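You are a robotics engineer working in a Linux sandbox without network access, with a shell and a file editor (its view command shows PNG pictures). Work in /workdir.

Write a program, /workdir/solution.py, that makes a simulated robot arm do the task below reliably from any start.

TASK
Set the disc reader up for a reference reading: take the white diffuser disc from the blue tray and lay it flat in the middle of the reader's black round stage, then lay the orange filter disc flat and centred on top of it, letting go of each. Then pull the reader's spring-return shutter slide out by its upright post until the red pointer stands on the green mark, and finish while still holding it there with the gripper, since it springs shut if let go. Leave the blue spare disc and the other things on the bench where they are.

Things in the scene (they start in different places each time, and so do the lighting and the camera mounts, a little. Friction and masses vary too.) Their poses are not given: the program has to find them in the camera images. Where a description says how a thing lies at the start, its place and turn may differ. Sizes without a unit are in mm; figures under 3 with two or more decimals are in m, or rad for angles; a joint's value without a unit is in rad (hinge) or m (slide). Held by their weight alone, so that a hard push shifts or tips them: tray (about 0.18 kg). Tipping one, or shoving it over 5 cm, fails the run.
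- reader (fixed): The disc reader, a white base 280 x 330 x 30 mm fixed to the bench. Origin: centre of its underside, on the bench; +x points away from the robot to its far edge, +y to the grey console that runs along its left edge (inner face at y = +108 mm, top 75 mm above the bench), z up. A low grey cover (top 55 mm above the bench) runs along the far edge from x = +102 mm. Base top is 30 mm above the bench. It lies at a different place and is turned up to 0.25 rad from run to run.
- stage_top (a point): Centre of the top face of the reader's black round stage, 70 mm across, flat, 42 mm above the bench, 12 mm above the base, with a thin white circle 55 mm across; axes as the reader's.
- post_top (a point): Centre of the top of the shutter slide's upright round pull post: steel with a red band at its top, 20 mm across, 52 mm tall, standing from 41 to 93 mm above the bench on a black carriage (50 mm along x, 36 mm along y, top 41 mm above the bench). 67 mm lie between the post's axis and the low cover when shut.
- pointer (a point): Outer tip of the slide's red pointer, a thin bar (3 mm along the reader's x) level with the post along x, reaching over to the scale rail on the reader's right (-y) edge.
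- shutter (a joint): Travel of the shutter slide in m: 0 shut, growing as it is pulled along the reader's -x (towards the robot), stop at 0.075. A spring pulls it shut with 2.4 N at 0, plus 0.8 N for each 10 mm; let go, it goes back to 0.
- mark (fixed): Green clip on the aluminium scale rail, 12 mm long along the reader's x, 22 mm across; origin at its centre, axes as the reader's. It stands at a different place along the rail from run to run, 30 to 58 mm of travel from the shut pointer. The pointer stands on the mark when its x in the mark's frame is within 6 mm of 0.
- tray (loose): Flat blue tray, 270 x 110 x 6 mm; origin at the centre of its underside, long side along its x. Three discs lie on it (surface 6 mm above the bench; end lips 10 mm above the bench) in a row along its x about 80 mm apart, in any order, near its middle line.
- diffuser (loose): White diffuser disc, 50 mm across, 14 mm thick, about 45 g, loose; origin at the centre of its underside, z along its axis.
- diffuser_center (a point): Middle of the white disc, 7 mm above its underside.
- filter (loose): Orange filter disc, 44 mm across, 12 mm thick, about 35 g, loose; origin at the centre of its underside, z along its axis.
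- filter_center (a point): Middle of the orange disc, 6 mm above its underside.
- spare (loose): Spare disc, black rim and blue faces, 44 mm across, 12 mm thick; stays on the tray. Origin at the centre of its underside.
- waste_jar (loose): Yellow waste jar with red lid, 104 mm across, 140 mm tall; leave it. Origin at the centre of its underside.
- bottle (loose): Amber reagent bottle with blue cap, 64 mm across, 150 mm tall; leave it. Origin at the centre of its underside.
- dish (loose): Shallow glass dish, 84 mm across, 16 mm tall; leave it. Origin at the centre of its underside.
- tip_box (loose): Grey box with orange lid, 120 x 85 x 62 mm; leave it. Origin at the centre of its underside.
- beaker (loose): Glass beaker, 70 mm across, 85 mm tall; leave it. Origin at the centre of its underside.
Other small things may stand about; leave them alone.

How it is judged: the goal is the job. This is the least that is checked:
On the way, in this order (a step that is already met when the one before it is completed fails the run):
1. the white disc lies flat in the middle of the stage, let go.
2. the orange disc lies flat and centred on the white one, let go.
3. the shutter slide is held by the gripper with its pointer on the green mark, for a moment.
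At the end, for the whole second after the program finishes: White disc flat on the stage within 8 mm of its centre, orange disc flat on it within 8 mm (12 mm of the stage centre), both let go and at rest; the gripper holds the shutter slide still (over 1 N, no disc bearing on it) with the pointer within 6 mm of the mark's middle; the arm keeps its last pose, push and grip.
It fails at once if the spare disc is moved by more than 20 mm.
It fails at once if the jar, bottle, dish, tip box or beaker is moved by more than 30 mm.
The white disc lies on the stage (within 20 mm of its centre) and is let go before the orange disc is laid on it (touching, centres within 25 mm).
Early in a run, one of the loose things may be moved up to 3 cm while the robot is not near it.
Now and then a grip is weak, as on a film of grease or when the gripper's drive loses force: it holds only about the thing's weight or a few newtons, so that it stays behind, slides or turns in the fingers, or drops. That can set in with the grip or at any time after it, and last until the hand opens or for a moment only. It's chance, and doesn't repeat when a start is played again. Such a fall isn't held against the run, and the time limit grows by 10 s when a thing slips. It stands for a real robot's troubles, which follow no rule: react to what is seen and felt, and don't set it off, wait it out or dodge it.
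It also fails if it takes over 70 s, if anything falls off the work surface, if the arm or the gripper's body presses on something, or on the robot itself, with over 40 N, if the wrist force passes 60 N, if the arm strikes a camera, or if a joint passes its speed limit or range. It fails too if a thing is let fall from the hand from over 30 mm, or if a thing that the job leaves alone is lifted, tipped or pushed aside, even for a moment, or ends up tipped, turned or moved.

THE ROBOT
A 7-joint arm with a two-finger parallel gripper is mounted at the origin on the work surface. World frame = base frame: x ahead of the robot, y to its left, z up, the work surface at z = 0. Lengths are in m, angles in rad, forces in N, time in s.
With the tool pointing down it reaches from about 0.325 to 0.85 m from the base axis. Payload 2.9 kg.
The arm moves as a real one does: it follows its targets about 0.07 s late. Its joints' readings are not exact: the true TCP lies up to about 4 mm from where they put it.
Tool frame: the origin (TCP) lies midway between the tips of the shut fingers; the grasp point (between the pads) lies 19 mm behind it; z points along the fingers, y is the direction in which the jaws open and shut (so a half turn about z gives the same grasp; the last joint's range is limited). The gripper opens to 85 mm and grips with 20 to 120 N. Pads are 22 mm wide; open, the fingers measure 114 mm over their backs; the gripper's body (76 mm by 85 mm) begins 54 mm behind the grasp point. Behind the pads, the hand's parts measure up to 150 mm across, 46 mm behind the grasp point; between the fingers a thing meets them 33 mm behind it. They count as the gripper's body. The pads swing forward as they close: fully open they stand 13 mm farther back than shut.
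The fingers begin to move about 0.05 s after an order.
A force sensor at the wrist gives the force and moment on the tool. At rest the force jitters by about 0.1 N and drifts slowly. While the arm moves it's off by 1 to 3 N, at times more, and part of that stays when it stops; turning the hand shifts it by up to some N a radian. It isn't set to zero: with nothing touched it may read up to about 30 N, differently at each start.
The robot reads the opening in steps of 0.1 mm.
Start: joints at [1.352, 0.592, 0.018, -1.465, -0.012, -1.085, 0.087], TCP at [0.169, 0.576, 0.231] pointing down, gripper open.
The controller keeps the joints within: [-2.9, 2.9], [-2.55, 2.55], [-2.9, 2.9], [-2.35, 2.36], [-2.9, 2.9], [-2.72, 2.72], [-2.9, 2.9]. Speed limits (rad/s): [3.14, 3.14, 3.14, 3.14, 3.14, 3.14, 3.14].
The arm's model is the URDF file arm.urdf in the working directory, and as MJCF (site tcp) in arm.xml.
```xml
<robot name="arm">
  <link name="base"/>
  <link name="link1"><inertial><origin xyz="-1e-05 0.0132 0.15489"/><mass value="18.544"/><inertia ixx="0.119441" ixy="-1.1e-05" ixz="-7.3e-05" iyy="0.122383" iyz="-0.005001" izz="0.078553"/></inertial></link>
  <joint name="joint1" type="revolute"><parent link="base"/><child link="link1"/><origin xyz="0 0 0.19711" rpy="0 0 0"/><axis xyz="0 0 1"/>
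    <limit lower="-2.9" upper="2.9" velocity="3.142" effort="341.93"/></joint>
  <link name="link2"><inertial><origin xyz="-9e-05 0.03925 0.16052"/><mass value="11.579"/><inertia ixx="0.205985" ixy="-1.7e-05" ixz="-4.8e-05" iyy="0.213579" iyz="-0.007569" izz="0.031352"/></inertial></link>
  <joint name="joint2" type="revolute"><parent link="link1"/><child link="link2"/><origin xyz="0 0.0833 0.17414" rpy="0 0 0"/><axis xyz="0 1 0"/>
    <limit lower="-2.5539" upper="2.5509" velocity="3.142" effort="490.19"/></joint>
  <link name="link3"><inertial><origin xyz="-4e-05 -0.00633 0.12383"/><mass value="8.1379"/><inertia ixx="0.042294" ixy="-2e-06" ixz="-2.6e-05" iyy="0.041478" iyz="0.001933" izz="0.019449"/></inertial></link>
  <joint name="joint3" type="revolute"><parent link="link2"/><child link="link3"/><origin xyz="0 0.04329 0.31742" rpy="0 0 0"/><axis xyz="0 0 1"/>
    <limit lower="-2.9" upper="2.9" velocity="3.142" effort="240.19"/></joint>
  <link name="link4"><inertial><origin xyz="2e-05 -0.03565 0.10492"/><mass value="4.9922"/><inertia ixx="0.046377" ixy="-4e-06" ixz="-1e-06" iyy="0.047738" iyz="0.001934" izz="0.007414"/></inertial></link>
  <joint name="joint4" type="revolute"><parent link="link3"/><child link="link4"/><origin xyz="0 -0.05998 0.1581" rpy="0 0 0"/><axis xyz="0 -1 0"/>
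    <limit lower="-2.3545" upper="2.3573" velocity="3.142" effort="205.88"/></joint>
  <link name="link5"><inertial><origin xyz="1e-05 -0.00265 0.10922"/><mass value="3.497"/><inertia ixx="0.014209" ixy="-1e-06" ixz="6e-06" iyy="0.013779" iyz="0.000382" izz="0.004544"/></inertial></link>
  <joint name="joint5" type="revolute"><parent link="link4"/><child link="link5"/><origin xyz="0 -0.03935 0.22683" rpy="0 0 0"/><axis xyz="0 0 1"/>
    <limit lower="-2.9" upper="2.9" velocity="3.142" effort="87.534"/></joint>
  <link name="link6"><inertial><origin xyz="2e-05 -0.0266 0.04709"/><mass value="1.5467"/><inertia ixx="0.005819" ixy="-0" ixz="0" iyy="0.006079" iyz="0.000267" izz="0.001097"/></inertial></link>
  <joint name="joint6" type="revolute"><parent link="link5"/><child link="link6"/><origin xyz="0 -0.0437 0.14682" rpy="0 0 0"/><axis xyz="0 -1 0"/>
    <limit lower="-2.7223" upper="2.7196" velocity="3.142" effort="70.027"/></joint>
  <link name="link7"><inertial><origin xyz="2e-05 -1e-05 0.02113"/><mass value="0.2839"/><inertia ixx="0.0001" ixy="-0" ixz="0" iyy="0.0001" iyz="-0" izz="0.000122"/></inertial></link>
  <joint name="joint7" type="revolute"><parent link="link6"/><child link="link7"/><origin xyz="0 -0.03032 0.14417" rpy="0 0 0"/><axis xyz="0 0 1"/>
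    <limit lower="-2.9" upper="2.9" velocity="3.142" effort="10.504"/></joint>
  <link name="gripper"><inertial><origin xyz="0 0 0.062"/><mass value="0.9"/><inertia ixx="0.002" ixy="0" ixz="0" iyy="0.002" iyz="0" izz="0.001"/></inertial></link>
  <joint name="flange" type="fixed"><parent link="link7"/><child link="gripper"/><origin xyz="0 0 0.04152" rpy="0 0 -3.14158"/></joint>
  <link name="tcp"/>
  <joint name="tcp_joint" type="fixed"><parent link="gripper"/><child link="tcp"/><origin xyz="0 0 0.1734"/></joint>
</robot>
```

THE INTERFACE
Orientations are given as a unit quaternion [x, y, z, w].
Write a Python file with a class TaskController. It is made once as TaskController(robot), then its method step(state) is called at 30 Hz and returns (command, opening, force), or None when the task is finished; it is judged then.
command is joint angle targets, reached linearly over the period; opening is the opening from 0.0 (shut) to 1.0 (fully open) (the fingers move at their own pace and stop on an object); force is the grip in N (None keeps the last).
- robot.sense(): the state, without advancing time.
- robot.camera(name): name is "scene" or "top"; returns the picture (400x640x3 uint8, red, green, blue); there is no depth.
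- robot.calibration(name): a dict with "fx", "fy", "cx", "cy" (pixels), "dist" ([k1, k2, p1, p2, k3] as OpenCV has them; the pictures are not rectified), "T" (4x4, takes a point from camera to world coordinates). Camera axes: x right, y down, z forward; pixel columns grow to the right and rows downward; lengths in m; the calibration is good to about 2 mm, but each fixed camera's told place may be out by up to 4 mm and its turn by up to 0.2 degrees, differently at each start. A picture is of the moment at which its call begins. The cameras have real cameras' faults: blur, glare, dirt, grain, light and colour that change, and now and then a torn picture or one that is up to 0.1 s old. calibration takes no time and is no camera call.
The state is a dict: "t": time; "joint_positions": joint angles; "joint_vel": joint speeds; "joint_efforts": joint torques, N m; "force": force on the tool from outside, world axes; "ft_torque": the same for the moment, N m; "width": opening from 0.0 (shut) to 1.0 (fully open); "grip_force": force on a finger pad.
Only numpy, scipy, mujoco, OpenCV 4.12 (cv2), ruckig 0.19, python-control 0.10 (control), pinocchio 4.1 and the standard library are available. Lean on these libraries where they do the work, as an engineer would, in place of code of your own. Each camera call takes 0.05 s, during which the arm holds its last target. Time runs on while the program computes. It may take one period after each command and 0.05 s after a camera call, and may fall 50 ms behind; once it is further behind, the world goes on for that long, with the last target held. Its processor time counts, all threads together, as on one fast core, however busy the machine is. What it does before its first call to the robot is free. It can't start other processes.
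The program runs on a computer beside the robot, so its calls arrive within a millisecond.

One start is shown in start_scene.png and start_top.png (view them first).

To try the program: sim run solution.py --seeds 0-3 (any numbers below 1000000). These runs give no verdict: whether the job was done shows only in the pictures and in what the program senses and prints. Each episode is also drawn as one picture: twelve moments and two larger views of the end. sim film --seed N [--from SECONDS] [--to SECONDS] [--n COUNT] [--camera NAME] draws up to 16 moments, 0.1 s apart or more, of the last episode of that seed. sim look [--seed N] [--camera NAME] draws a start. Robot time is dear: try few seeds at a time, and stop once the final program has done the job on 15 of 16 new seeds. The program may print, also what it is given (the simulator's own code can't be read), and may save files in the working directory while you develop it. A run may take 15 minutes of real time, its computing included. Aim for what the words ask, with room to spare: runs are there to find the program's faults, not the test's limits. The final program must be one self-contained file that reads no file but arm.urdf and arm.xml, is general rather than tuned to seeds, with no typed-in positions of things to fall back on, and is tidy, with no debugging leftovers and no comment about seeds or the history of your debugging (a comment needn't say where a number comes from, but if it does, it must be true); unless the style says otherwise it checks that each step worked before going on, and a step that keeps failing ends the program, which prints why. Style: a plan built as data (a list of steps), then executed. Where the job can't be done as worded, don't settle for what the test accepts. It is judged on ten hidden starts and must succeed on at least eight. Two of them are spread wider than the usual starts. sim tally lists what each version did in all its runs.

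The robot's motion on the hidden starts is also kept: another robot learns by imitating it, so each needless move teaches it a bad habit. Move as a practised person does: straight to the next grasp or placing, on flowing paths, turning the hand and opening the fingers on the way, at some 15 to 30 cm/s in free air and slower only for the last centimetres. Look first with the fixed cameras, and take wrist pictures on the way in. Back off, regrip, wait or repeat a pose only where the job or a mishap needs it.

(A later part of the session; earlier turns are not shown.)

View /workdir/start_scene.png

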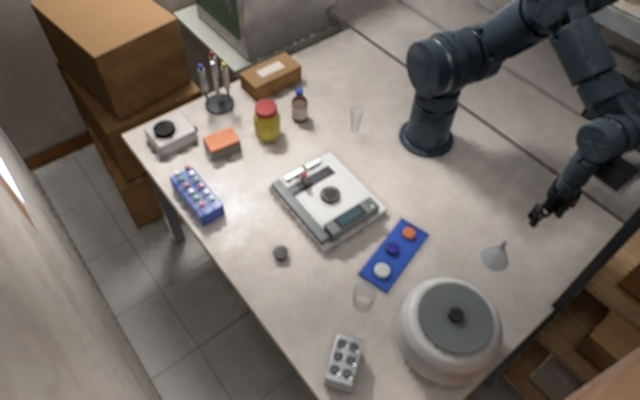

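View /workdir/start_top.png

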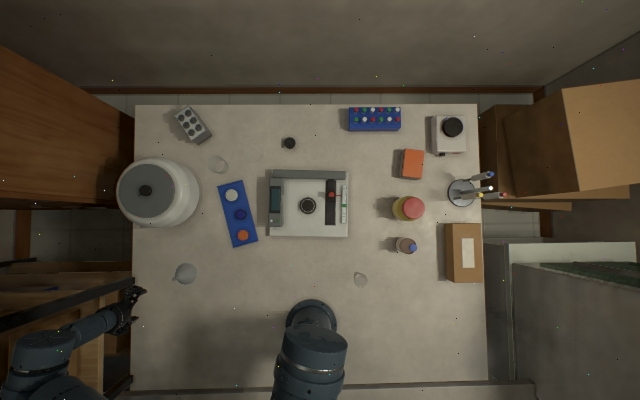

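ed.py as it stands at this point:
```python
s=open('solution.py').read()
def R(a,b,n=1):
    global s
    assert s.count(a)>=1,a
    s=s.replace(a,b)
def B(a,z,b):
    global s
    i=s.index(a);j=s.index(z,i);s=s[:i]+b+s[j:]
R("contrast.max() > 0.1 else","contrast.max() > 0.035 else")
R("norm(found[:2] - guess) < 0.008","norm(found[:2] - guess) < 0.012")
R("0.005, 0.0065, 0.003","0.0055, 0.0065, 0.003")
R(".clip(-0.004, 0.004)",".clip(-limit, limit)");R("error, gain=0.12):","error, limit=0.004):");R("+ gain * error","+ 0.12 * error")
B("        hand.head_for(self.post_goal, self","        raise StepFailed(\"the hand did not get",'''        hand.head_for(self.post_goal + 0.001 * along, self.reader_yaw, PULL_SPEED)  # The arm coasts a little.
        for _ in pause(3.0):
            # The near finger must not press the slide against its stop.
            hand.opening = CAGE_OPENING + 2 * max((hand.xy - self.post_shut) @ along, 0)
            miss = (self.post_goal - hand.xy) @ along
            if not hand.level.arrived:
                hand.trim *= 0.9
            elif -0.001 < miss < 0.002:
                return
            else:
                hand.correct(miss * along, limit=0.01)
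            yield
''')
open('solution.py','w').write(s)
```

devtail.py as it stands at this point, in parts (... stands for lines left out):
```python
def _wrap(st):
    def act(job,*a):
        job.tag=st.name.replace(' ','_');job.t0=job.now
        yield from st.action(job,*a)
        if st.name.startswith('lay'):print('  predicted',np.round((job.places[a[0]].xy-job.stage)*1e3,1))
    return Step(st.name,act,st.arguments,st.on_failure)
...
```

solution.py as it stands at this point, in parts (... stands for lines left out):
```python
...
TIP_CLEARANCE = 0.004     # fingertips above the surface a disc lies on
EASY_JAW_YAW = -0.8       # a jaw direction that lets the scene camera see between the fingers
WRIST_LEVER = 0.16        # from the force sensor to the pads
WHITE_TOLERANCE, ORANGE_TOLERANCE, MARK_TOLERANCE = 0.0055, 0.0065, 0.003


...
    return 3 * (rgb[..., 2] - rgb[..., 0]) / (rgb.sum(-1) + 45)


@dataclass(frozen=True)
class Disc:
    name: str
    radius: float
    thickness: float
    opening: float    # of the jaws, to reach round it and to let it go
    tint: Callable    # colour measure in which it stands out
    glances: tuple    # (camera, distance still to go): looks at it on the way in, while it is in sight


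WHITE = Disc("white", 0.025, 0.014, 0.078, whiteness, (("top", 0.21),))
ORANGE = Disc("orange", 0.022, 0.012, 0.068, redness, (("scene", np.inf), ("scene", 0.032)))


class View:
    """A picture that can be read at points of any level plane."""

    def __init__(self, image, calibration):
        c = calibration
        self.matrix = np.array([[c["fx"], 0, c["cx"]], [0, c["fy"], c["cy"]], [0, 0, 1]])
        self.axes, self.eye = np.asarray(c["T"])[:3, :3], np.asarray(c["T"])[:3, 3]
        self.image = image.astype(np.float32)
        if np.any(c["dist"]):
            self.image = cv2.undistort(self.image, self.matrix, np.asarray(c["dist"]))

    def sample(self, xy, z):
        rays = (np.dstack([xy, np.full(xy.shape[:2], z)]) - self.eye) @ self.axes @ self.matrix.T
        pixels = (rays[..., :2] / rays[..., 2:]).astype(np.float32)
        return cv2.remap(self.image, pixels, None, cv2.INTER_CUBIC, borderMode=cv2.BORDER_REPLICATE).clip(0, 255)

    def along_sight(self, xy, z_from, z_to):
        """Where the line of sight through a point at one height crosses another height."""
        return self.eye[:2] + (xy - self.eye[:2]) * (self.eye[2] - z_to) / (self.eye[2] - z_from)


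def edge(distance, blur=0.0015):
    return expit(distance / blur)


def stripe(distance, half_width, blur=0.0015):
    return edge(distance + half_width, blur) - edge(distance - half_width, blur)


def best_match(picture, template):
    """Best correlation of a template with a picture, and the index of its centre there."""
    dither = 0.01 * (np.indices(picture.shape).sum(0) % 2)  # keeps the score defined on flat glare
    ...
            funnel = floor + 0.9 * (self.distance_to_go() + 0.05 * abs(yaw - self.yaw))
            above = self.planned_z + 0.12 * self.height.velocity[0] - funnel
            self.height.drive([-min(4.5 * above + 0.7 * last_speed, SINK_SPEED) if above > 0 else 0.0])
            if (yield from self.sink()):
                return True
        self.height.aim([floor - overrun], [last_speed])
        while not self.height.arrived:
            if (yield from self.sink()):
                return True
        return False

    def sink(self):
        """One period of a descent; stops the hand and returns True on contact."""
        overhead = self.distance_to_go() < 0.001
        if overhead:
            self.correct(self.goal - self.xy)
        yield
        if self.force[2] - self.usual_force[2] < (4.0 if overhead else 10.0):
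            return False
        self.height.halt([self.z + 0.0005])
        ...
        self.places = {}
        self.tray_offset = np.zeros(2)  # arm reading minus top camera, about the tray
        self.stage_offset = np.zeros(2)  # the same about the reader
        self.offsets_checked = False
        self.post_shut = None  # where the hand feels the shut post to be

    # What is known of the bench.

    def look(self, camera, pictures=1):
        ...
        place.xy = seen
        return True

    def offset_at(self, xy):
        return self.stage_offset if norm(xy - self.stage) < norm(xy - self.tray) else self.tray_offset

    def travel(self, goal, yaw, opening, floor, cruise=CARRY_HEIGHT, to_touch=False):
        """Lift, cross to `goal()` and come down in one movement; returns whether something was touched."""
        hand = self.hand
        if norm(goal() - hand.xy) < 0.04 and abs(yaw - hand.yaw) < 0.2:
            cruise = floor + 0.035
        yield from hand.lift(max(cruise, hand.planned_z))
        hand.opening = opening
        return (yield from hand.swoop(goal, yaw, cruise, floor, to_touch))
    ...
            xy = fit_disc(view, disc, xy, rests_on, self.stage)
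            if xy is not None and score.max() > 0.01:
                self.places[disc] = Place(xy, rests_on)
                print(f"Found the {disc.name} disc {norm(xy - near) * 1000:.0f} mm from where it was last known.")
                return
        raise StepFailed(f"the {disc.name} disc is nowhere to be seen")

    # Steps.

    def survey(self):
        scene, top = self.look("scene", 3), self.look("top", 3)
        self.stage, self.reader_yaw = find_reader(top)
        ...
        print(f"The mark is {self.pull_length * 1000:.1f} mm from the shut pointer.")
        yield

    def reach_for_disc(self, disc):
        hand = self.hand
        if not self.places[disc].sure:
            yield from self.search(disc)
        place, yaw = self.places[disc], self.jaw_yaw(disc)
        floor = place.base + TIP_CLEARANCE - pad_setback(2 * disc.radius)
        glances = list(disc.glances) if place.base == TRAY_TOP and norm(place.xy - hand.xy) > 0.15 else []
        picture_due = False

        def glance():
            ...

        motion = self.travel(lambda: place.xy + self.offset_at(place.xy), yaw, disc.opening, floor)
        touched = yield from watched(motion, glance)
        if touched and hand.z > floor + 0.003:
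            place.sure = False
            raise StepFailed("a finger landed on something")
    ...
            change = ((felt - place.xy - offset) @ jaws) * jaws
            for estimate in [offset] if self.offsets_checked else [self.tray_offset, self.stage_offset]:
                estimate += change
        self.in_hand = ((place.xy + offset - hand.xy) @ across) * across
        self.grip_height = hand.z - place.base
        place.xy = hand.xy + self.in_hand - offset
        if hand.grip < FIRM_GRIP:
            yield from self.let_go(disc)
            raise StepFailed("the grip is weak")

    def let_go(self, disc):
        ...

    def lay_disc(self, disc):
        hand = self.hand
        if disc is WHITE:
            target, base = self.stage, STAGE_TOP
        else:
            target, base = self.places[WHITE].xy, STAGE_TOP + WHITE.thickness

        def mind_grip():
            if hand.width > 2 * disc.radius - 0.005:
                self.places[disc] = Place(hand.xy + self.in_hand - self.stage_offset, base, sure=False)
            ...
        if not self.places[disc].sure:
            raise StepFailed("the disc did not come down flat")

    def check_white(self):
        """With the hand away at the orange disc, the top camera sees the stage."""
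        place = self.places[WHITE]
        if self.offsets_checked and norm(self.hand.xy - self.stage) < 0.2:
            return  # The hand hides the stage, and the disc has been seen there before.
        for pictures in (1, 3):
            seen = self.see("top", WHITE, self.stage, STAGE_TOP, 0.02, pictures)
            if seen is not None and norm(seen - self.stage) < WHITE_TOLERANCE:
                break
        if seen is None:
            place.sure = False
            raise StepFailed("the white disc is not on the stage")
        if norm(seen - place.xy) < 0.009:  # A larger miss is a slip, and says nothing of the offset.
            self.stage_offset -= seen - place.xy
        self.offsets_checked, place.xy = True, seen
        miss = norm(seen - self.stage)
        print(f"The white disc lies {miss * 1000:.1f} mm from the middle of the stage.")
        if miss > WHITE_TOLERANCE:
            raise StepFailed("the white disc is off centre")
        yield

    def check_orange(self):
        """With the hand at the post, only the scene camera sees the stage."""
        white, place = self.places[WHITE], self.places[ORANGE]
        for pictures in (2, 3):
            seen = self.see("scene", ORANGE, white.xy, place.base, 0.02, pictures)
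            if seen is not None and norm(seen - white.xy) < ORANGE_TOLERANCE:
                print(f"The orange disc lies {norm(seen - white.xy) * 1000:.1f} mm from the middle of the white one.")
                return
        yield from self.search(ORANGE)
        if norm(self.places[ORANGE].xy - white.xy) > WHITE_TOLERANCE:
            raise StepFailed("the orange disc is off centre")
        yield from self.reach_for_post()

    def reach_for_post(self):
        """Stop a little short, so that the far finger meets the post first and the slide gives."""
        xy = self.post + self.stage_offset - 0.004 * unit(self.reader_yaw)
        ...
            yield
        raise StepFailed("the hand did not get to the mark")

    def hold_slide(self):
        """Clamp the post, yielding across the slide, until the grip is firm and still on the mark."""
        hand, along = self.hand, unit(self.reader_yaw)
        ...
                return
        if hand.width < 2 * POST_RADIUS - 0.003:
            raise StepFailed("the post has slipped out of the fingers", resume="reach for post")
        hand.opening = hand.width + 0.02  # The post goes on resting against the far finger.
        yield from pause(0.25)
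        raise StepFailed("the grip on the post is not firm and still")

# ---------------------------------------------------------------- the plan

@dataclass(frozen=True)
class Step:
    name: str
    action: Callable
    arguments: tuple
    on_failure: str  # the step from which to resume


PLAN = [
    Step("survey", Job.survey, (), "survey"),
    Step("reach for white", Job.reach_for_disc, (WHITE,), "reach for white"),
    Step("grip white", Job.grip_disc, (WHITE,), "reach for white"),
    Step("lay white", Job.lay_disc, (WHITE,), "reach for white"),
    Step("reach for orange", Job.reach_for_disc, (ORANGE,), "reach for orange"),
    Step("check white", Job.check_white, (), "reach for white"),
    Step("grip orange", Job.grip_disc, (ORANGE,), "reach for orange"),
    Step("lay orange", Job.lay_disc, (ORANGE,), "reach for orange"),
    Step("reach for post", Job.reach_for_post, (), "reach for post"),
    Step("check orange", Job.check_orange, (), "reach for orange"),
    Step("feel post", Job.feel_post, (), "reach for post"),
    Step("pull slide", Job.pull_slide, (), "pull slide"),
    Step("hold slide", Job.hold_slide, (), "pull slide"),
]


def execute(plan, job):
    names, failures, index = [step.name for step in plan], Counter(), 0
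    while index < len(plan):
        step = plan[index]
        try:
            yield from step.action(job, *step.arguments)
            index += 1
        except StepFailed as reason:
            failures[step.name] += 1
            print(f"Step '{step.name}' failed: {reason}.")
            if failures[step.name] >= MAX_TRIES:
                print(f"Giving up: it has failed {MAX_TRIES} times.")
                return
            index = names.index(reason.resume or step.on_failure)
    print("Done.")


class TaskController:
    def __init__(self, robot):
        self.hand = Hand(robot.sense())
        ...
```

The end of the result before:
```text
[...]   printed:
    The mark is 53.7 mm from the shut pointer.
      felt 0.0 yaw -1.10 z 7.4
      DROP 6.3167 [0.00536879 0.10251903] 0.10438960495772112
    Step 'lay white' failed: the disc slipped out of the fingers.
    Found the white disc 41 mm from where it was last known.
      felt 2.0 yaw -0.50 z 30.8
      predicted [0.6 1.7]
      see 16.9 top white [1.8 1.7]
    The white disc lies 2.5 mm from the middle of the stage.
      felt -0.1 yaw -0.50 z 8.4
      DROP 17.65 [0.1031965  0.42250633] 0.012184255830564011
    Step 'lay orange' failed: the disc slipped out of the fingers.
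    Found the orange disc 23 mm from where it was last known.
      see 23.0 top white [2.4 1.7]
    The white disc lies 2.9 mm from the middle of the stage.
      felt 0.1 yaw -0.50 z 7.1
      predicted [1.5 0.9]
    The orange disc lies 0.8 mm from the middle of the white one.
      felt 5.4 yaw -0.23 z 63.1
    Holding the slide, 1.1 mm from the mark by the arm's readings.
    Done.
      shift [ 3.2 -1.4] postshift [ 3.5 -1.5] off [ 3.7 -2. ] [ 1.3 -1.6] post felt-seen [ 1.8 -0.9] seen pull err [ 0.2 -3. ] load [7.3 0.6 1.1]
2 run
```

```bash
cd /workdir; cat edh.py > ed.py; cat >> ed.py <<'E'
R('''        if norm(seen - place.xy) < 0.009:  # A larger miss is a slip, and says nothing of the offset.
            self.stage_offset -= seen - place.xy
''','''        if norm(seen - place.xy) < 0.009:  # A larger miss is a slip, and says nothing of the offset.
            self.stage_offset -= self.lesson @ (seen - place.xy)
        self.lesson = np.zeros((2, 2))
''')
R('''        self.in_hand = ((place.xy''','''        if disc is WHITE:
            # Along the jaws the grip centres the disc; across them only a pick off the tray is exact.
            self.lesson = np.outer(jaws, jaws) + 0.6 * (place.base == TRAY_TOP) * np.outer(across, across)
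        self.in_hand = ((place.xy''')
B("        self.offsets_checked = False","    # What is known",'''        self.offsets_checked = False
        self.lesson = np.zeros((2, 2))  # the part of the white disc's miss that is due to the offset

''')
R('''            raise StepFailed("the grip is weak")''','''            raise StepFailed("the grip is weak", resume=f"grip {disc.name}")''')
R("hand.opening = hand.width + 0.02  # The post goes on resting against the far finger.","hand.opening = min(hand.width + 0.02, FULL_OPENING)  # The post still rests on the far finger.")
R('''        if norm(goal() - hand.xy) < 0.04 and abs(yaw - hand.yaw) < 0.2:
            cruise = floor + 0.035
''','''        distance = norm(goal() - hand.xy)
        if distance < 0.04 and abs(yaw - hand.yaw) < 0.2:
            cruise = floor + 0.01 + 0.7 * distance
''')
R("        if touched and hand.z > floor + 0.003:","        if touched:")
R('''            if (yield from self.sink()):''','''            if (yield from self.sink(floor)):''')
R("def sink(self):","def sink(self, floor):")
R('''        overhead = self.distance_to_go() < 0.001
        if overhead:
''','''        if self.distance_to_go() < 0.001:
''')
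R("(4.0 if overhead else 10.0)","(4.0 if self.z < floor + 0.01 else 8.0)")
R('''    def reach_for_disc(self, disc):
        hand = self.hand
        if not self.places[disc].sure:
            yield from self.search(disc)
''','''    def reach_for_disc(self, disc):
        """Bring the open hand round a disc, unless it has slipped right into its place."""
        hand = self.hand
        if not self.places[disc].sure:
            yield from self.search(disc)
            if self.in_place(disc):
                return IN_PLACE
''')
R('''    def offset_at(self''','''    def destination(self, disc):
        if disc is WHITE:
            return Place(self.stage, STAGE_TOP)
        return Place(self.places[WHITE].xy, STAGE_TOP + WHITE.thickness)

    def in_place(self, disc):
        return norm(self.places[disc].xy - self.destination(disc).xy) < TOP_TOLERANCE

    def offset_at(self''')
B("        hand = self.hand\n        if disc is WHITE:\n            target, base","        def mind_grip",'''        hand, target = self.hand, self.destination(disc)
        floor = target.base + self.grip_height

''')
B("        def mind_grip","    def check_white",'''        def in_grip():
            return hand.width > 2 * disc.radius - 0.005

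        def mind_grip():
            if in_grip():
                self.places[disc] = Place(hand.xy + self.in_hand - self.stage_offset, target.base, sure=False)
            elif hand.width < 0.007:
                hand.head_for(hand.level.position[:2], hand.yaw)
                raise StepFailed("the disc slipped out of the fingers")

        motion = self.travel(lambda: target.xy + self.stage_offset - self.in_hand, hand.yaw, 0.0, floor, to_touch=True)
        yield from watched(motion, mind_grip)
        self.places[disc].sure = in_grip() and hand.z < floor + 0.02
        yield from self.let_go(disc)
        if not self.places[disc].sure:
            raise StepFailed("the disc did not come down flat")

''')
B("    def check_white","    def reach_for_post",'''    def check_white(self):
        """With the hand away at the orange disc, the top camera sees the stage."""
        place = self.places[WHITE]
        if norm(self.hand.xy - self.stage) > 0.2:  # Otherwise the search for the orange disc has just seen it.
            for pictures in (1, 3):
                seen = self.see("top", WHITE, self.stage, STAGE_TOP, 0.02, pictures)
                if seen is not None and norm(seen - self.stage) < TOP_TOLERANCE:
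                    break
            if seen is None:
                place.sure = False
                raise StepFailed("the white disc is not on the stage")
            if norm(seen - place.xy) < 0.009:  # A larger miss is a slip, and says nothing of the offset.
                self.stage_offset -= self.lesson @ (seen - place.xy)
            self.offsets_checked, self.lesson, place.xy = True, np.zeros((2, 2)), seen
        print(f"The white disc lies {norm(place.xy - self.stage) * 1000:.1f} mm from the middle of the stage.")
        if not self.in_place(WHITE):
            raise StepFailed("the white disc is off centre")
        yield

    def check_orange(self):
        """With the hand at the post, only the scene camera sees the stage; in doubt, ask the top one."""
        target = self.destination(ORANGE)
        for pictures in (2, 3):
            seen = self.see("scene", ORANGE, target.xy, target.base, 0.02, pictures)
            if seen is not None and norm(seen - target.xy) < SCENE_TOLERANCE:
                print(f"The orange disc lies {norm(seen - target.xy) * 1000:.1f} mm from the middle of the white one.")
                return
        yield from self.search(ORANGE)
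        if not self.in_place(ORANGE):
            raise StepFailed("the orange disc is off centre")
        yield from self.reach_for_post()

''')
R("WHITE_TOLERANCE, ORANGE_TOLERANCE, MARK_TOLERANCE = 0.0055, 0.0065, 0.003",'''TOP_TOLERANCE, SCENE_TOLERANCE = 0.0055, 0.0065  # for a disc's centring, as each camera sees it
MARK_TOLERANCE = 0.003

IN_PLACE = "in place"  # a step's answer when its disc needs no moving''')
R('''where it was last known.")
''','''where it was last known.")
                self.lesson = np.zeros((2, 2))
                white = self.places[WHITE]
                if disc is ORANGE and norm(xy - white.xy) > 0.04:  # It may have knocked the white one.
                    seen = find_disc(view, WHITE, white.xy, 0.02, white.base, self.stage)
                    white.xy = white.xy if seen is None else seen
''')
B("@dataclass(frozen=True)\nclass Step","class TaskController",'''@dataclass(frozen=True)
class Step:
    name: str
    action: Callable
    arguments: tuple
    on_failure: str          # the step to resume from when the check fails
    if_in_place: str = None  # the step to skip to when the action answers IN_PLACE


PLAN = [
    Step("survey", Job.survey, (), "survey"),
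    Step("reach for white", Job.reach_for_disc, (WHITE,), "reach for white", if_in_place="reach for orange"),
    Step("grip white", Job.grip_disc, (WHITE,), "reach for white"),
    Step("lay white", Job.lay_disc, (WHITE,), "reach for white"),
    Step("reach for orange", Job.reach_for_disc, (ORANGE,), "reach for orange", if_in_place="reach for post"),
    Step("check white", Job.check_white, (), "reach for white"),
    Step("grip orange", Job.grip_disc, (ORANGE,), "reach for orange"),
    Step("lay orange", Job.lay_disc, (ORANGE,), "reach for orange"),
    Step("reach for post", Job.reach_for_post, (), "reach for post"),
    Step("check orange", Job.check_orange, (), "reach for orange"),
    Step("feel post", Job.feel_post, (), "reach for post"),
    Step("pull slide", Job.pull_slide, (), "pull slide"),
    Step("hold slide", Job.hold_slide, (), "pull slide"),
]


def execute(plan, job):
    names, failures, index = [step.name for step in plan], Counter(), 0
    while index < len(plan):
        step = plan[index]
        try:
            answer = yield from step.action(job, *step.arguments)
            index = names.index(step.if_in_place) if answer == IN_PLACE else index + 1
        except StepFailed as reason:
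            failures[step.name] += 1
            print(f"Step '{step.name}' failed: {reason}.")
            if failures[step.name] >= MAX_TRIES:
                print(f"Giving up: it has failed {MAX_TRIES} times.")
                return
            index = names.index(reason.resume or step.on_failure)
    print("Done.")


''')
open('solution.py','w').write(s)
E
python ed.py; sed -i "s/        yield from st.action(job,\*a)/        r=yield from st.action(job,*a)/; s/\(job.places\[a\[0\]\].xy-job.stage)\*1e3,1))\)/\1\n        return r/" devtail.py; sed -n '/^class Hand/,/the plan$/p' solution.py
(cat solution.py devtail.py fault.py; cat <<'E'
def weak():
    S={'on':1}
    def f(s,st,o):
        if S['on'] and s.job.tag=='hold_slide':
            if o[1]>.4:S['on']=0
            else:return o[0],.032/.085,o[2]
        return o
    return f
FAULT=both(drop('lay_white',lambda j,h:norm(h.xy-j.stage)<.01 and h.z<.06),drop('lay_orange',lambda j,h:norm(h.xy-j.stage)<.075),weak())
E
) > devf.py; sim run devf.py --seeds 12-13 | grep -v drawn
```

```text
class Hand:
    """The downward-pointing gripper: what it senses, and its smooth motion."""

    def __init__(self, state):
        self.kinematics = Kinematics()
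        start = np.array(state["joint_positions"])
        position, axes = self.kinematics.forward(start)
        yaw = np.arctan2(axes[1, 1], axes[0, 1])
        self.home = position[:2]
        self.joints = self.kinematics.inverse(start, position, yaw)
        self.start_lean, self.ticks = start - self.joints, 0
        self.level = Profile([*position[:2], yaw], [0.8, 0.8, 6.0], [4.0, 4.0, 30.0])
        self.height = Profile([position[2]], [0.8], [12.0])
        self.trim = np.zeros(3)  # added to the planned position, against joint friction and binding
        self.opening = FULL_OPENING
        self.recent_forces = deque(maxlen=12)
        self.sense(state)

    def sense(self, state):
        position = self.kinematics.forward(state["joint_positions"])[0]
        self.xy, self.z = position[:2], position[2]
        self.force, self.moment = np.array(state["force"]), np.array(state["ft_torque"])
        self.width, self.grip = state["width"] * FULL_OPENING, state["grip_force"]
        self.recent_forces.append(self.force)

    def advance(self):
        self.level.advance()
        self.height.advance()

    def command(self):
        self.advance()
        position = np.r_[self.level.position[:2], self.height.position] + self.trim
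        self.joints = self.kinematics.inverse(self.joints, position, self.yaw)
        self.ticks += 1
        lean = self.start_lean * (1 + np.cos(np.pi * min(self.ticks * DT, 1))) / 2
        return self.joints + lean, self.opening / FULL_OPENING, GRIP_FORCE

    @property
    def yaw(self):
        return self.level.position[2]

    @property
    def planned_z(self):
        return self.height.position[0]

    @property
    def usual_force(self):
        return np.median(self.recent_forces, 0)

    def head_for(self, xy, yaw, speed=CRUISE_SPEED):
        way = xy - self.level.position[:2]
        limit = speed * max(abs(way).max() / (norm(way) + 1e-9), 0.7)
        self.goal = np.array(xy)
        self.level.aim([*xy, yaw], [limit, limit, 1.7])

    def distance_to_go(self):
        return norm(self.goal - self.level.position[:2])

    def correct(self, error, limit=0.004):
        """Work off a small level error that joint friction leaves."""
        self.trim[:2] = (self.trim[:2] + 0.12 * error.clip(-0.002, 0.002)).clip(-limit, limit)

    def stay(self):
        """Make the present pose the target, so that the joints stop straining towards another."""
        self.trim = np.r_[self.xy - self.level.position[:2], self.z - self.planned_z]

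    def give_way(self, force):
        """Yield slowly to a force that would otherwise build up against the stiff arm."""
        self.trim += (1.2e-5 * force).clip(-0.0003, 0.0003)

    def lift(self, cruise):
        """Start rising, and return as soon as the hand is free to move sideways."""
        free = min(self.planned_z + 0.015, cruise - 0.001)
        self.height.aim([cruise], [LIFT_SPEED])
        while self.planned_z < free:
            self.trim *= 0.8
            yield

    def swoop(self, goal, yaw, cruise, floor, to_touch):
        """Cross to `goal()`, which may shift, and sink to `floor`; returns whether something was touched."""
        last_speed, overrun = (0.016, 0.004) if to_touch else (0.028, 0.0)
        self.head_for(goal(), yaw)
        while self.planned_z < cruise - 0.004:
            yield
        while self.planned_z > floor + 0.003:
            if norm(goal() - self.goal) > 0:
                self.head_for(goal(), yaw)
            funnel = floor + 0.9 * (self.distance_to_go() + 0.05 * abs(yaw - self.yaw))
            above = self.planned_z + 0.12 * self.height.velocity[0] - funnel
            self.height.drive([-min(4.5 * above + 0.7 * last_speed, SINK_SPEED) if above > 0 else 0.0])
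            if (yield from self.sink(floor)):
                return True
        self.height.aim([floor - overrun], [last_speed])
        while not self.height.arrived:
            if (yield from self.sink(floor)):
                return True
        return False

    def sink(self, floor):
        """One period of a descent; stops the hand and returns True on contact."""
        if self.distance_to_go() < 0.001:
            self.correct(self.goal - self.xy)
        yield
        if self.force[2] - self.usual_force[2] < (4.0 if self.z < floor + 0.01 else 8.0):
            return False
        self.height.halt([self.z + 0.0005])
        return True

    def feel(self, radius, pace):
        """Close until a finger meets a round thing; returns where on the jaws' line its centre was.

        The opening at the first pad contact gives the distance, the wrist moment the side.
        Returns None if nothing is met, or if the fingertips rub on the surface below.
        """
        across = unit(self.yaw - np.pi / 2)
        weight, free_pushes, push, gap = self.usual_force[2], [], 0.0, None
        while self.opening > 2 * radius - 0.016 and self.grip < 3 and abs(push) < 0.6:
            if gap is None:
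                free_pushes.append(self.moment[:2] @ across / WRIST_LEVER)
            width = self.width
            self.opening = max(self.opening - pace * DT, 0)
            yield
            if gap is None and self.grip > 0:
                gap = max((width + self.width) / 4 - radius, 0)
            if gap is not None:
                push += self.moment[:2] @ across / WRIST_LEVER - np.median(free_pushes)
            if self.force[2] - weight > 3 and self.width > 2 * radius + 0.002 and abs(push) < 2:
                self.trim[2] += 0.0015
                return None
        return None if gap is None else self.xy + np.sign(push) * gap * unit(self.yaw)


def pause(seconds):
    for _ in range(round(seconds / DT)):
        yield


def watched(motion, watch):
    """Run a motion, calling `watch` once each period; returns what the motion returns."""
    while True:
        watch()
        try:
            next(motion)
        except StopIteration as end:
            return end.value
        yield


# ---------------------------------------------------------------- the job's steps

@dataclass
class Place:
    """Where a disc lies; if not `sure`, only where to start looking for it."""
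    xy: np.ndarray
    base: float
    sure: bool = True


class Job:
    def __init__(self, robot, hand):
        self.robot, self.hand = robot, hand
        self.places = {}
        self.tray_offset = np.zeros(2)  # arm reading minus top camera, about the tray
        self.stage_offset = np.zeros(2)  # the same about the reader
        self.offsets_checked = False
        self.lesson = np.zeros((2, 2))  # the part of the white disc's miss that is due to the offset

    # What is known of the bench.

    def look(self, camera, pictures=1):
        images = [self.robot.camera(camera) for _ in range(pictures)]
        image = images[0] if pictures == 1 else np.median(images, 0)
        return View(image, self.robot.calibration(camera))

    def see(self, camera, disc, near, base, reach=0.04, pictures=1):
        """Find a disc in a new picture; the answer is in the top camera's terms."""
        shift = np.zeros(2) if camera == "top" else self.tray_shift if base == TRAY_TOP else self.stage_shift
        found = find_disc(self.look(camera, pictures), disc, near + shift, reach, base, self.stage + shift)
        return None if found is None else found - shift

    def surface(self, points, without):
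        """Height of the known things at some points, leaving out one disc."""
        on_reader = (points - self.stage) @ rotation(self.reader_yaw)
        tops = [in_box(on_reader, box) * box[4] for box in READER_BOXES.values()]
        tops.append(in_box((points - self.tray) @ rotation(self.tray_yaw), TRAY_BOX) * TRAY_TOP)
        rounds = [(self.stage, STAGE_RADIUS, STAGE_TOP), (self.post, POST_RADIUS, POST_TOP)]
        rounds += [(place.xy, disc.radius, place.base + disc.thickness)
                   for disc, place in self.places.items() if disc is not without and place.sure]
        return np.max(tops + [(norm(points - xy) < radius) * top for xy, radius, top in rounds], 0)

    def jaw_yaw(self, disc):
        """The handiest jaw direction that keeps the hand clear of the disc's neighbours."""
        place = self.places[disc]
        fingers = grid(disc.opening / 2 + 0.022, 0.016, 0.004).reshape(-1, 2)
        knuckles = grid(0.08, 0.03, 0.01).reshape(-1, 2)

        def cost(yaw):
            low, high = (place.xy + part @ rotation(yaw).T for part in (fingers, knuckles))
            blocked = np.sum(self.surface(low, disc) > place.base + 0.003)
            blocked += np.sum(self.surface(high, disc) > place.base + 0.055)
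            blocked += np.sum(norm(low - self.spare) < 0.035)
            return blocked + abs(yaw - handiest)

        handiest = self.hand.yaw if self.offsets_checked or disc is ORANGE else EASY_JAW_YAW
        return min([handiest, *np.arange(-2.5, 0.61, 0.1)], key=cost)

    def has_moved(self, disc, camera):
        """Whether two pictures running show a disc away from its known place, which is then updated."""
        place = self.places[disc]
        for _ in range(2):
            seen = self.see(camera, disc, place.xy, place.base)
            if seen is None or norm(seen - place.xy) < 0.005:
                return False
        print(f"The {disc.name} disc has been moved {norm(seen - place.xy) * 1000:.0f} mm.")
        place.xy = seen
        return True

    def destination(self, disc):
        if disc is WHITE:
            return Place(self.stage, STAGE_TOP)
        return Place(self.places[WHITE].xy, STAGE_TOP + WHITE.thickness)

    def in_place(self, disc):
        return norm(self.places[disc].xy - self.destination(disc).xy) < TOP_TOLERANCE

    def offset_at(self, xy):
        return self.stage_offset if norm(xy - self.stage) < norm(xy - self.tray) else self.tray_offset

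    def travel(self, goal, yaw, opening, floor, cruise=CARRY_HEIGHT, to_touch=False):
        """Lift, cross to `goal()` and come down in one movement; returns whether something was touched."""
        hand = self.hand
        distance = norm(goal() - hand.xy)
        if distance < 0.04 and abs(yaw - hand.yaw) < 0.2:
            cruise = floor + 0.01 + 0.7 * distance
        yield from hand.lift(max(cruise, hand.planned_z))
        hand.opening = opening
        return (yield from hand.swoop(goal, yaw, cruise, floor, to_touch))

    def search(self, disc):
        """Draw the hand out of the top camera's way and find a disc that has gone astray."""
        hand, near = self.hand, self.places[disc].xy
        yield from hand.lift(LOOKOUT_HEIGHT)
        while hand.planned_z < CARRY_HEIGHT - 0.03:
            yield
        hand.opening = disc.opening
        homeward = hand.home - near
        for share in (min(0.26 / norm(homeward), 1), 1):
            hand.head_for(near + share * homeward, hand.yaw)
            while not hand.level.arrived:
                yield
            view, base = self.look("top", 3), float(self.surface(near, disc))
            places, contrast = rim_contrast(view, disc, near, 0.3, base)
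            clutter = rim_contrast(self.first_view, disc, near, 0.3, base)[1].clip(0)
            clutter[norm(places - self.first_places[disc]) < disc.radius] = 0
            score = (contrast - clutter) / (1 + norm(places - near) / 0.15)
            xy = places[score.argmax()]
            rests_on = float(self.surface(xy, disc))
            xy = view.along_sight(xy, base + disc.thickness, rests_on + disc.thickness)
            xy = fit_disc(view, disc, xy, rests_on, self.stage)
            if xy is not None and score.max() > 0.01:
                self.places[disc] = Place(xy, rests_on)
                print(f"Found the {disc.name} disc {norm(xy - near) * 1000:.0f} mm from where it was last known.")
                self.lesson = np.zeros((2, 2))
                white = self.places[WHITE]
                if disc is ORANGE and norm(xy - white.xy) > 0.04:  # It may have knocked the white one.
                    seen = find_disc(view, WHITE, white.xy, 0.02, white.base, self.stage)
                    white.xy = white.xy if seen is None else seen
                return
        raise StepFailed(f"the {disc.name} disc is nowhere to be seen")

    # Steps.

    def survey(self):
        scene, top = self.look("scene", 3), self.look("top", 3)
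        self.stage, self.reader_yaw = find_reader(top)
        self.tray, self.tray_yaw = find_tray(top)
        self.post = find_post(top, self.stage + rotation(self.reader_yaw) @ POST_PLACE, 0.008)
        mark = find_mark(top, self.stage, self.reader_yaw)
        if self.post is None or mark is None:
            raise StepFailed("the post or the green mark is not in sight")
        self.pull_length = (self.post - mark) @ unit(self.reader_yaw)
        if not 0.02 < self.pull_length < 0.07:
            raise StepFailed("the green mark is not where the slide can reach")

        in_top, in_scene = {"post": self.post}, {"post": find_post(scene, self.post, 0.018)}
        for disc in (WHITE, ORANGE):
            in_top[disc] = find_disc(top, disc, self.tray, 0.12, TRAY_TOP, self.stage)
            if in_top[disc] is None:
                raise StepFailed(f"the {disc.name} disc is not on the tray")
            in_scene[disc] = find_disc(scene, disc, in_top[disc], 0.018, TRAY_TOP, self.stage)
            self.places[disc] = Place(in_top[disc], TRAY_TOP)
        self.first_view, self.first_places = top, in_top
        slots = [self.tray + k * TRAY_PITCH * unit(self.tray_yaw) for k in (-1, 0, 1)]
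        self.spare = max(slots, key=lambda slot: min(norm(slot - p.xy) for p in self.places.values()))

        # Scene camera minus top camera, at the orange disc's two places.
        shifts = {thing: xy - in_top[thing] for thing, xy in in_scene.items() if xy is not None}
        shift = np.median(list(shifts.values()), 0) if shifts else np.zeros(2)
        self.tray_shift = shifts.get(ORANGE, shift)
        self.stage_shift = (shifts.get("post", shift) + self.tray_shift) / 2
        # The truth is likely between the two cameras, nearer the closer and sharper one.
        self.tray_offset, self.stage_offset = 0.4 * shift, 0.4 * shift
        print(f"The mark is {self.pull_length * 1000:.1f} mm from the shut pointer.")
        yield

    def reach_for_disc(self, disc):
        """Bring the open hand round a disc, unless it has slipped right into its place."""
        hand = self.hand
        if not self.places[disc].sure:
            yield from self.search(disc)
            if self.in_place(disc):
                return IN_PLACE
        place, yaw = self.places[disc], self.jaw_yaw(disc)
        floor = place.base + TIP_CLEARANCE - pad_setback(2 * disc.radius)
        glances = list(disc.glances) if place.base == TRAY_TOP and norm(place.xy - hand.xy) > 0.15 else []
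        picture_due = False

        def glance():
            """Look again on the way in, in case the disc has been moved."""
            nonlocal picture_due
            if picture_due:
                picture_due = False
                if self.has_moved(disc, glances.pop(0)[0]) and hand.z < floor + 0.035:
                    raise StepFailed("the disc is no longer under the hand")
            elif glances and np.hypot(norm(place.xy - hand.xy), hand.z - floor) < glances[0][1]:
                picture_due = True
                hand.advance()  # The target stands still during a picture; a lead carries the arm through.

        motion = self.travel(lambda: place.xy + self.offset_at(place.xy), yaw, disc.opening, floor)
        touched = yield from watched(motion, glance)
        if touched:
            place.sure = False
            raise StepFailed("a finger landed on something")

    def grip_disc(self, disc):
        hand, place = self.hand, self.places[disc]
        jaws, across = unit(hand.yaw), unit(hand.yaw - np.pi / 2)
        while hand.width < disc.opening - 0.002:
            yield
        felt = yield from hand.feel(disc.radius, DISC_PACE)
        hand.opening = 0.0
        for _ in pause(0.5):
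            yield
            if hand.grip > FIRM_GRIP:
                break
        if abs(hand.width - 2 * disc.radius) > 0.004:
            place.sure = False
            yield from self.let_go(disc)
            raise StepFailed("the jaws did not close on the disc")

        offset = self.offset_at(place.xy)
        if felt is not None:
            change = ((felt - place.xy - offset) @ jaws) * jaws
            for estimate in [offset] if self.offsets_checked else [self.tray_offset, self.stage_offset]:
                estimate += change
        if disc is WHITE:
            # Along the jaws the grip centres the disc; across them only a pick off the tray is exact.
            self.lesson = np.outer(jaws, jaws) + 0.6 * (place.base == TRAY_TOP) * np.outer(across, across)
        self.in_hand = ((place.xy + offset - hand.xy) @ across) * across
        self.grip_height = hand.z - place.base
        place.xy = hand.xy + self.in_hand - offset
        if hand.grip < FIRM_GRIP:
            yield from self.let_go(disc)
            raise StepFailed("the grip is weak", resume=f"grip {disc.name}")

    def let_go(self, disc):
        self.hand.opening = disc.opening
        for _ in pause(0.6):
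            if self.hand.width > min(2 * disc.radius + 0.012, disc.opening - 0.002):
                return
            yield

    def lay_disc(self, disc):
        hand, target = self.hand, self.destination(disc)
        floor = target.base + self.grip_height

        def in_grip():
            return hand.width > 2 * disc.radius - 0.005

        def mind_grip():
            if in_grip():
                self.places[disc] = Place(hand.xy + self.in_hand - self.stage_offset, target.base, sure=False)
            elif hand.width < 0.007:
                hand.head_for(hand.level.position[:2], hand.yaw)
                raise StepFailed("the disc slipped out of the fingers")

        motion = self.travel(lambda: target.xy + self.stage_offset - self.in_hand, hand.yaw, 0.0, floor, to_touch=True)
        yield from watched(motion, mind_grip)
        self.places[disc].sure = in_grip() and hand.z < floor + 0.02
        yield from self.let_go(disc)
        if not self.places[disc].sure:
            raise StepFailed("the disc did not come down flat")

    def check_white(self):
        """With the hand away at the orange disc, the top camera sees the stage."""
        place = self.places[WHITE]
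        if norm(self.hand.xy - self.stage) > 0.2:  # Otherwise the search for the orange disc has just seen it.
            for pictures in (1, 3):
                seen = self.see("top", WHITE, self.stage, STAGE_TOP, 0.02, pictures)
                if seen is not None and norm(seen - self.stage) < TOP_TOLERANCE:
                    break
            if seen is None:
                place.sure = False
                raise StepFailed("the white disc is not on the stage")
            if norm(seen - place.xy) < 0.009:  # A larger miss is a slip, and says nothing of the offset.
                self.stage_offset -= self.lesson @ (seen - place.xy)
            self.offsets_checked, self.lesson, place.xy = True, np.zeros((2, 2)), seen
        print(f"The white disc lies {norm(place.xy - self.stage) * 1000:.1f} mm from the middle of the stage.")
        if not self.in_place(WHITE):
            raise StepFailed("the white disc is off centre")
        yield

    def check_orange(self):
        """With the hand at the post, only the scene camera sees the stage; in doubt, ask the top one."""
        target = self.destination(ORANGE)
        for pictures in (2, 3):
            seen = self.see("scene", ORANGE, target.xy, target.base, 0.02, pictures)
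            if seen is not None and norm(seen - target.xy) < SCENE_TOLERANCE:
                print(f"The orange disc lies {norm(seen - target.xy) * 1000:.1f} mm from the middle of the white one.")
                return
        yield from self.search(ORANGE)
        if not self.in_place(ORANGE):
            raise StepFailed("the orange disc is off centre")
        yield from self.reach_for_post()

    def reach_for_post(self):
        """Stop a little short, so that the far finger meets the post first and the slide gives."""
        xy = self.post + self.stage_offset - 0.004 * unit(self.reader_yaw)
        motion = self.travel(lambda: xy, self.reader_yaw, POST_OPENING, POST_GRIP_HEIGHT, POST_CLEAR_HEIGHT)
        if (yield from motion):
            raise StepFailed("a finger landed on something")

    def feel_post(self):
        """Close until a finger touches the post; the opening then tells exactly where it stands."""
        self.free_force = self.hand.usual_force
        self.post_shut = yield from self.hand.feel(POST_RADIUS, POST_PACE)
        if self.post_shut is None:
            raise StepFailed("the post is not between the jaws")
        self.post_goal = self.post_shut - self.pull_length * unit(self.reader_yaw)

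    def pull_slide(self):
        """Draw the post to the mark, caged between the pads: clamped, it would bind the stiff arm."""
        hand, along = self.hand, unit(self.reader_yaw)
        hand.head_for(self.post_goal + 0.001 * along, self.reader_yaw, PULL_SPEED)  # The arm coasts a little.
        for _ in pause(3.0):
            # The near finger must not press the slide against its stop.
            hand.opening = CAGE_OPENING + 2 * max((hand.xy - self.post_shut) @ along, 0)
            miss = (self.post_goal - hand.xy) @ along
            if not hand.level.arrived:
                hand.trim *= 0.9
            elif -0.001 < miss < 0.002:
                return
            else:
                hand.correct(miss * along, limit=0.01)
            yield
        raise StepFailed("the hand did not get to the mark")

    def hold_slide(self):
        """Clamp the post, yielding across the slide, until the grip is firm and still on the mark."""
        hand, along = self.hand, unit(self.reader_yaw)
        hand.stay()
        hand.opening, steady = 0.0, 0
        for _ in pause(1.5):
            yield
            load = hand.force - self.free_force
            load[:2] -= (load[:2] @ along) * along
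            hand.give_way(load)
            miss = abs((self.post_goal - hand.xy) @ along)
            firm = hand.grip > FIRM_GRIP and abs(hand.width - 2 * POST_RADIUS) < 0.003
            steady = steady + 1 if firm and miss < MARK_TOLERANCE and norm(load) < 15 else 0
            if steady * DT > 0.3:
                print(f"Holding the slide, {miss * 1000:.1f} mm from the mark by the arm's readings.")
                return
        if hand.width < 2 * POST_RADIUS - 0.003:
            raise StepFailed("the post has slipped out of the fingers", resume="reach for post")
        hand.opening = min(hand.width + 0.02, FULL_OPENING)  # The post still rests on the far finger.
        yield from pause(0.25)
        raise StepFailed("the grip on the post is not firm and still")


# ---------------------------------------------------------------- the plan
seed 12: ran (29.89 s, 0.31 s of it while the program computed)
  peaks (forces smoothed over 0.04 s; joint_speed as a share of its limit): {'wrist_N': 16.03, 'joint_speed': 0.29}
  printed:
    The mark is 48.1 mm from the shut pointer.
      felt -0.7 yaw -0.80 z 6.5
      DROP 6.0667 [-0.00206958  0.00115872] 0.05916753852632703
      predicted [ 2.8 -0.7]
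      see 9.5 top white [ 2.8 -0.9]
    The white disc lies 3.0 mm from the middle of the stage.
      felt -0.1 yaw -0.80 z 8.4
      DROP 11.85 [0.0084608  0.06897385] 0.10483693057841686
    Step 'lay orange' failed: the disc slipped out of the fingers.
    Found the orange disc 77 mm from where it was last known.
    Step 'reach for orange' failed: a finger landed on something.
    Found the orange disc 0 mm from where it was last known.
    The white disc lies 2.8 mm from the middle of the stage.
      felt -0.1 yaw -0.40 z 32.2
      predicted [3.8 0.4]
      see 24.1 scene orange [0.9 2.7]
    The orange disc lies 2.9 mm from the middle of the white one.
      felt 2.1 yaw -0.16 z 63.1
    Step 'hold slide' failed: the grip on the post is not firm and still.
    Holding the slide, 0.9 mm from the mark by the arm's readings.
    Done.
      shift [ 3.6 -0.8] postshift [ 5.5 -0.5] off [0.9 0.5] [1.1 1. ] post felt-seen [-1.1 -1.1] seen pull err [ 3. -0.] load [6.3 0.  8.6]
seed 13: ran (35.91 s, 0.34 s of it while the program computed)
  peaks (forces smoothed over 0.04 s; joint_speed as a share of its limit): {'wrist_N': 10.72, 'joint_speed': 0.3}
  printed:
    The mark is 56.1 mm from the shut pointer.
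      felt -0.7 yaw -0.80 z 7.3
      DROP 6.6333 [-0.00327943  0.00238173] 0.059025069602930746
      predicted [ 2.9 -1. ]
      see 10.4 top white [ 2.  -2.7]
    The white disc lies 3.4 mm from the middle of the stage.
      felt -1.4 yaw -0.80 z 7.7
      DROP 13.0833 [-0.02772669  0.06281223] 0.1065161459526249
    Step 'lay orange' failed: the disc slipped out of the fingers.
    Found the orange disc 79 mm from where it was last known.
    The white disc lies 3.7 mm from the middle of the stage.
      felt -5.4 yaw -0.40 z 31.8
      predicted [ 4.6 -1.3]
      see 21.8 scene orange [-1.8  8.8]
      see 21.8 scene orange [-1.8  8.7]
    Found the orange disc 8 mm from where it was last known.
    Step 'check orange' failed: the orange disc is off centre.
    The white disc lies 3.7 mm from the middle of the stage.
      felt 5.4 yaw -0.12 z 58.1
      predicted [ 1.3 -3.4]
    The orange disc lies 1.3 mm from the middle of the white one.
      felt 2.9 yaw -0.12 z 63.1
    Step 'hold slide' failed: the grip on the post is not firm and still.
    Holding the slide, 2.1 mm from the mark by the arm's readings.
    Done.
      shift [-1.3 -1.3] postshift [-2.   0.5] off [-3.   1.8] [-2.4  3.5] post felt-seen [-0.7  2.5] seen pull err [ 1.4 -3.4] load [ 6.8 -0.1  6.8]
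2 run
```

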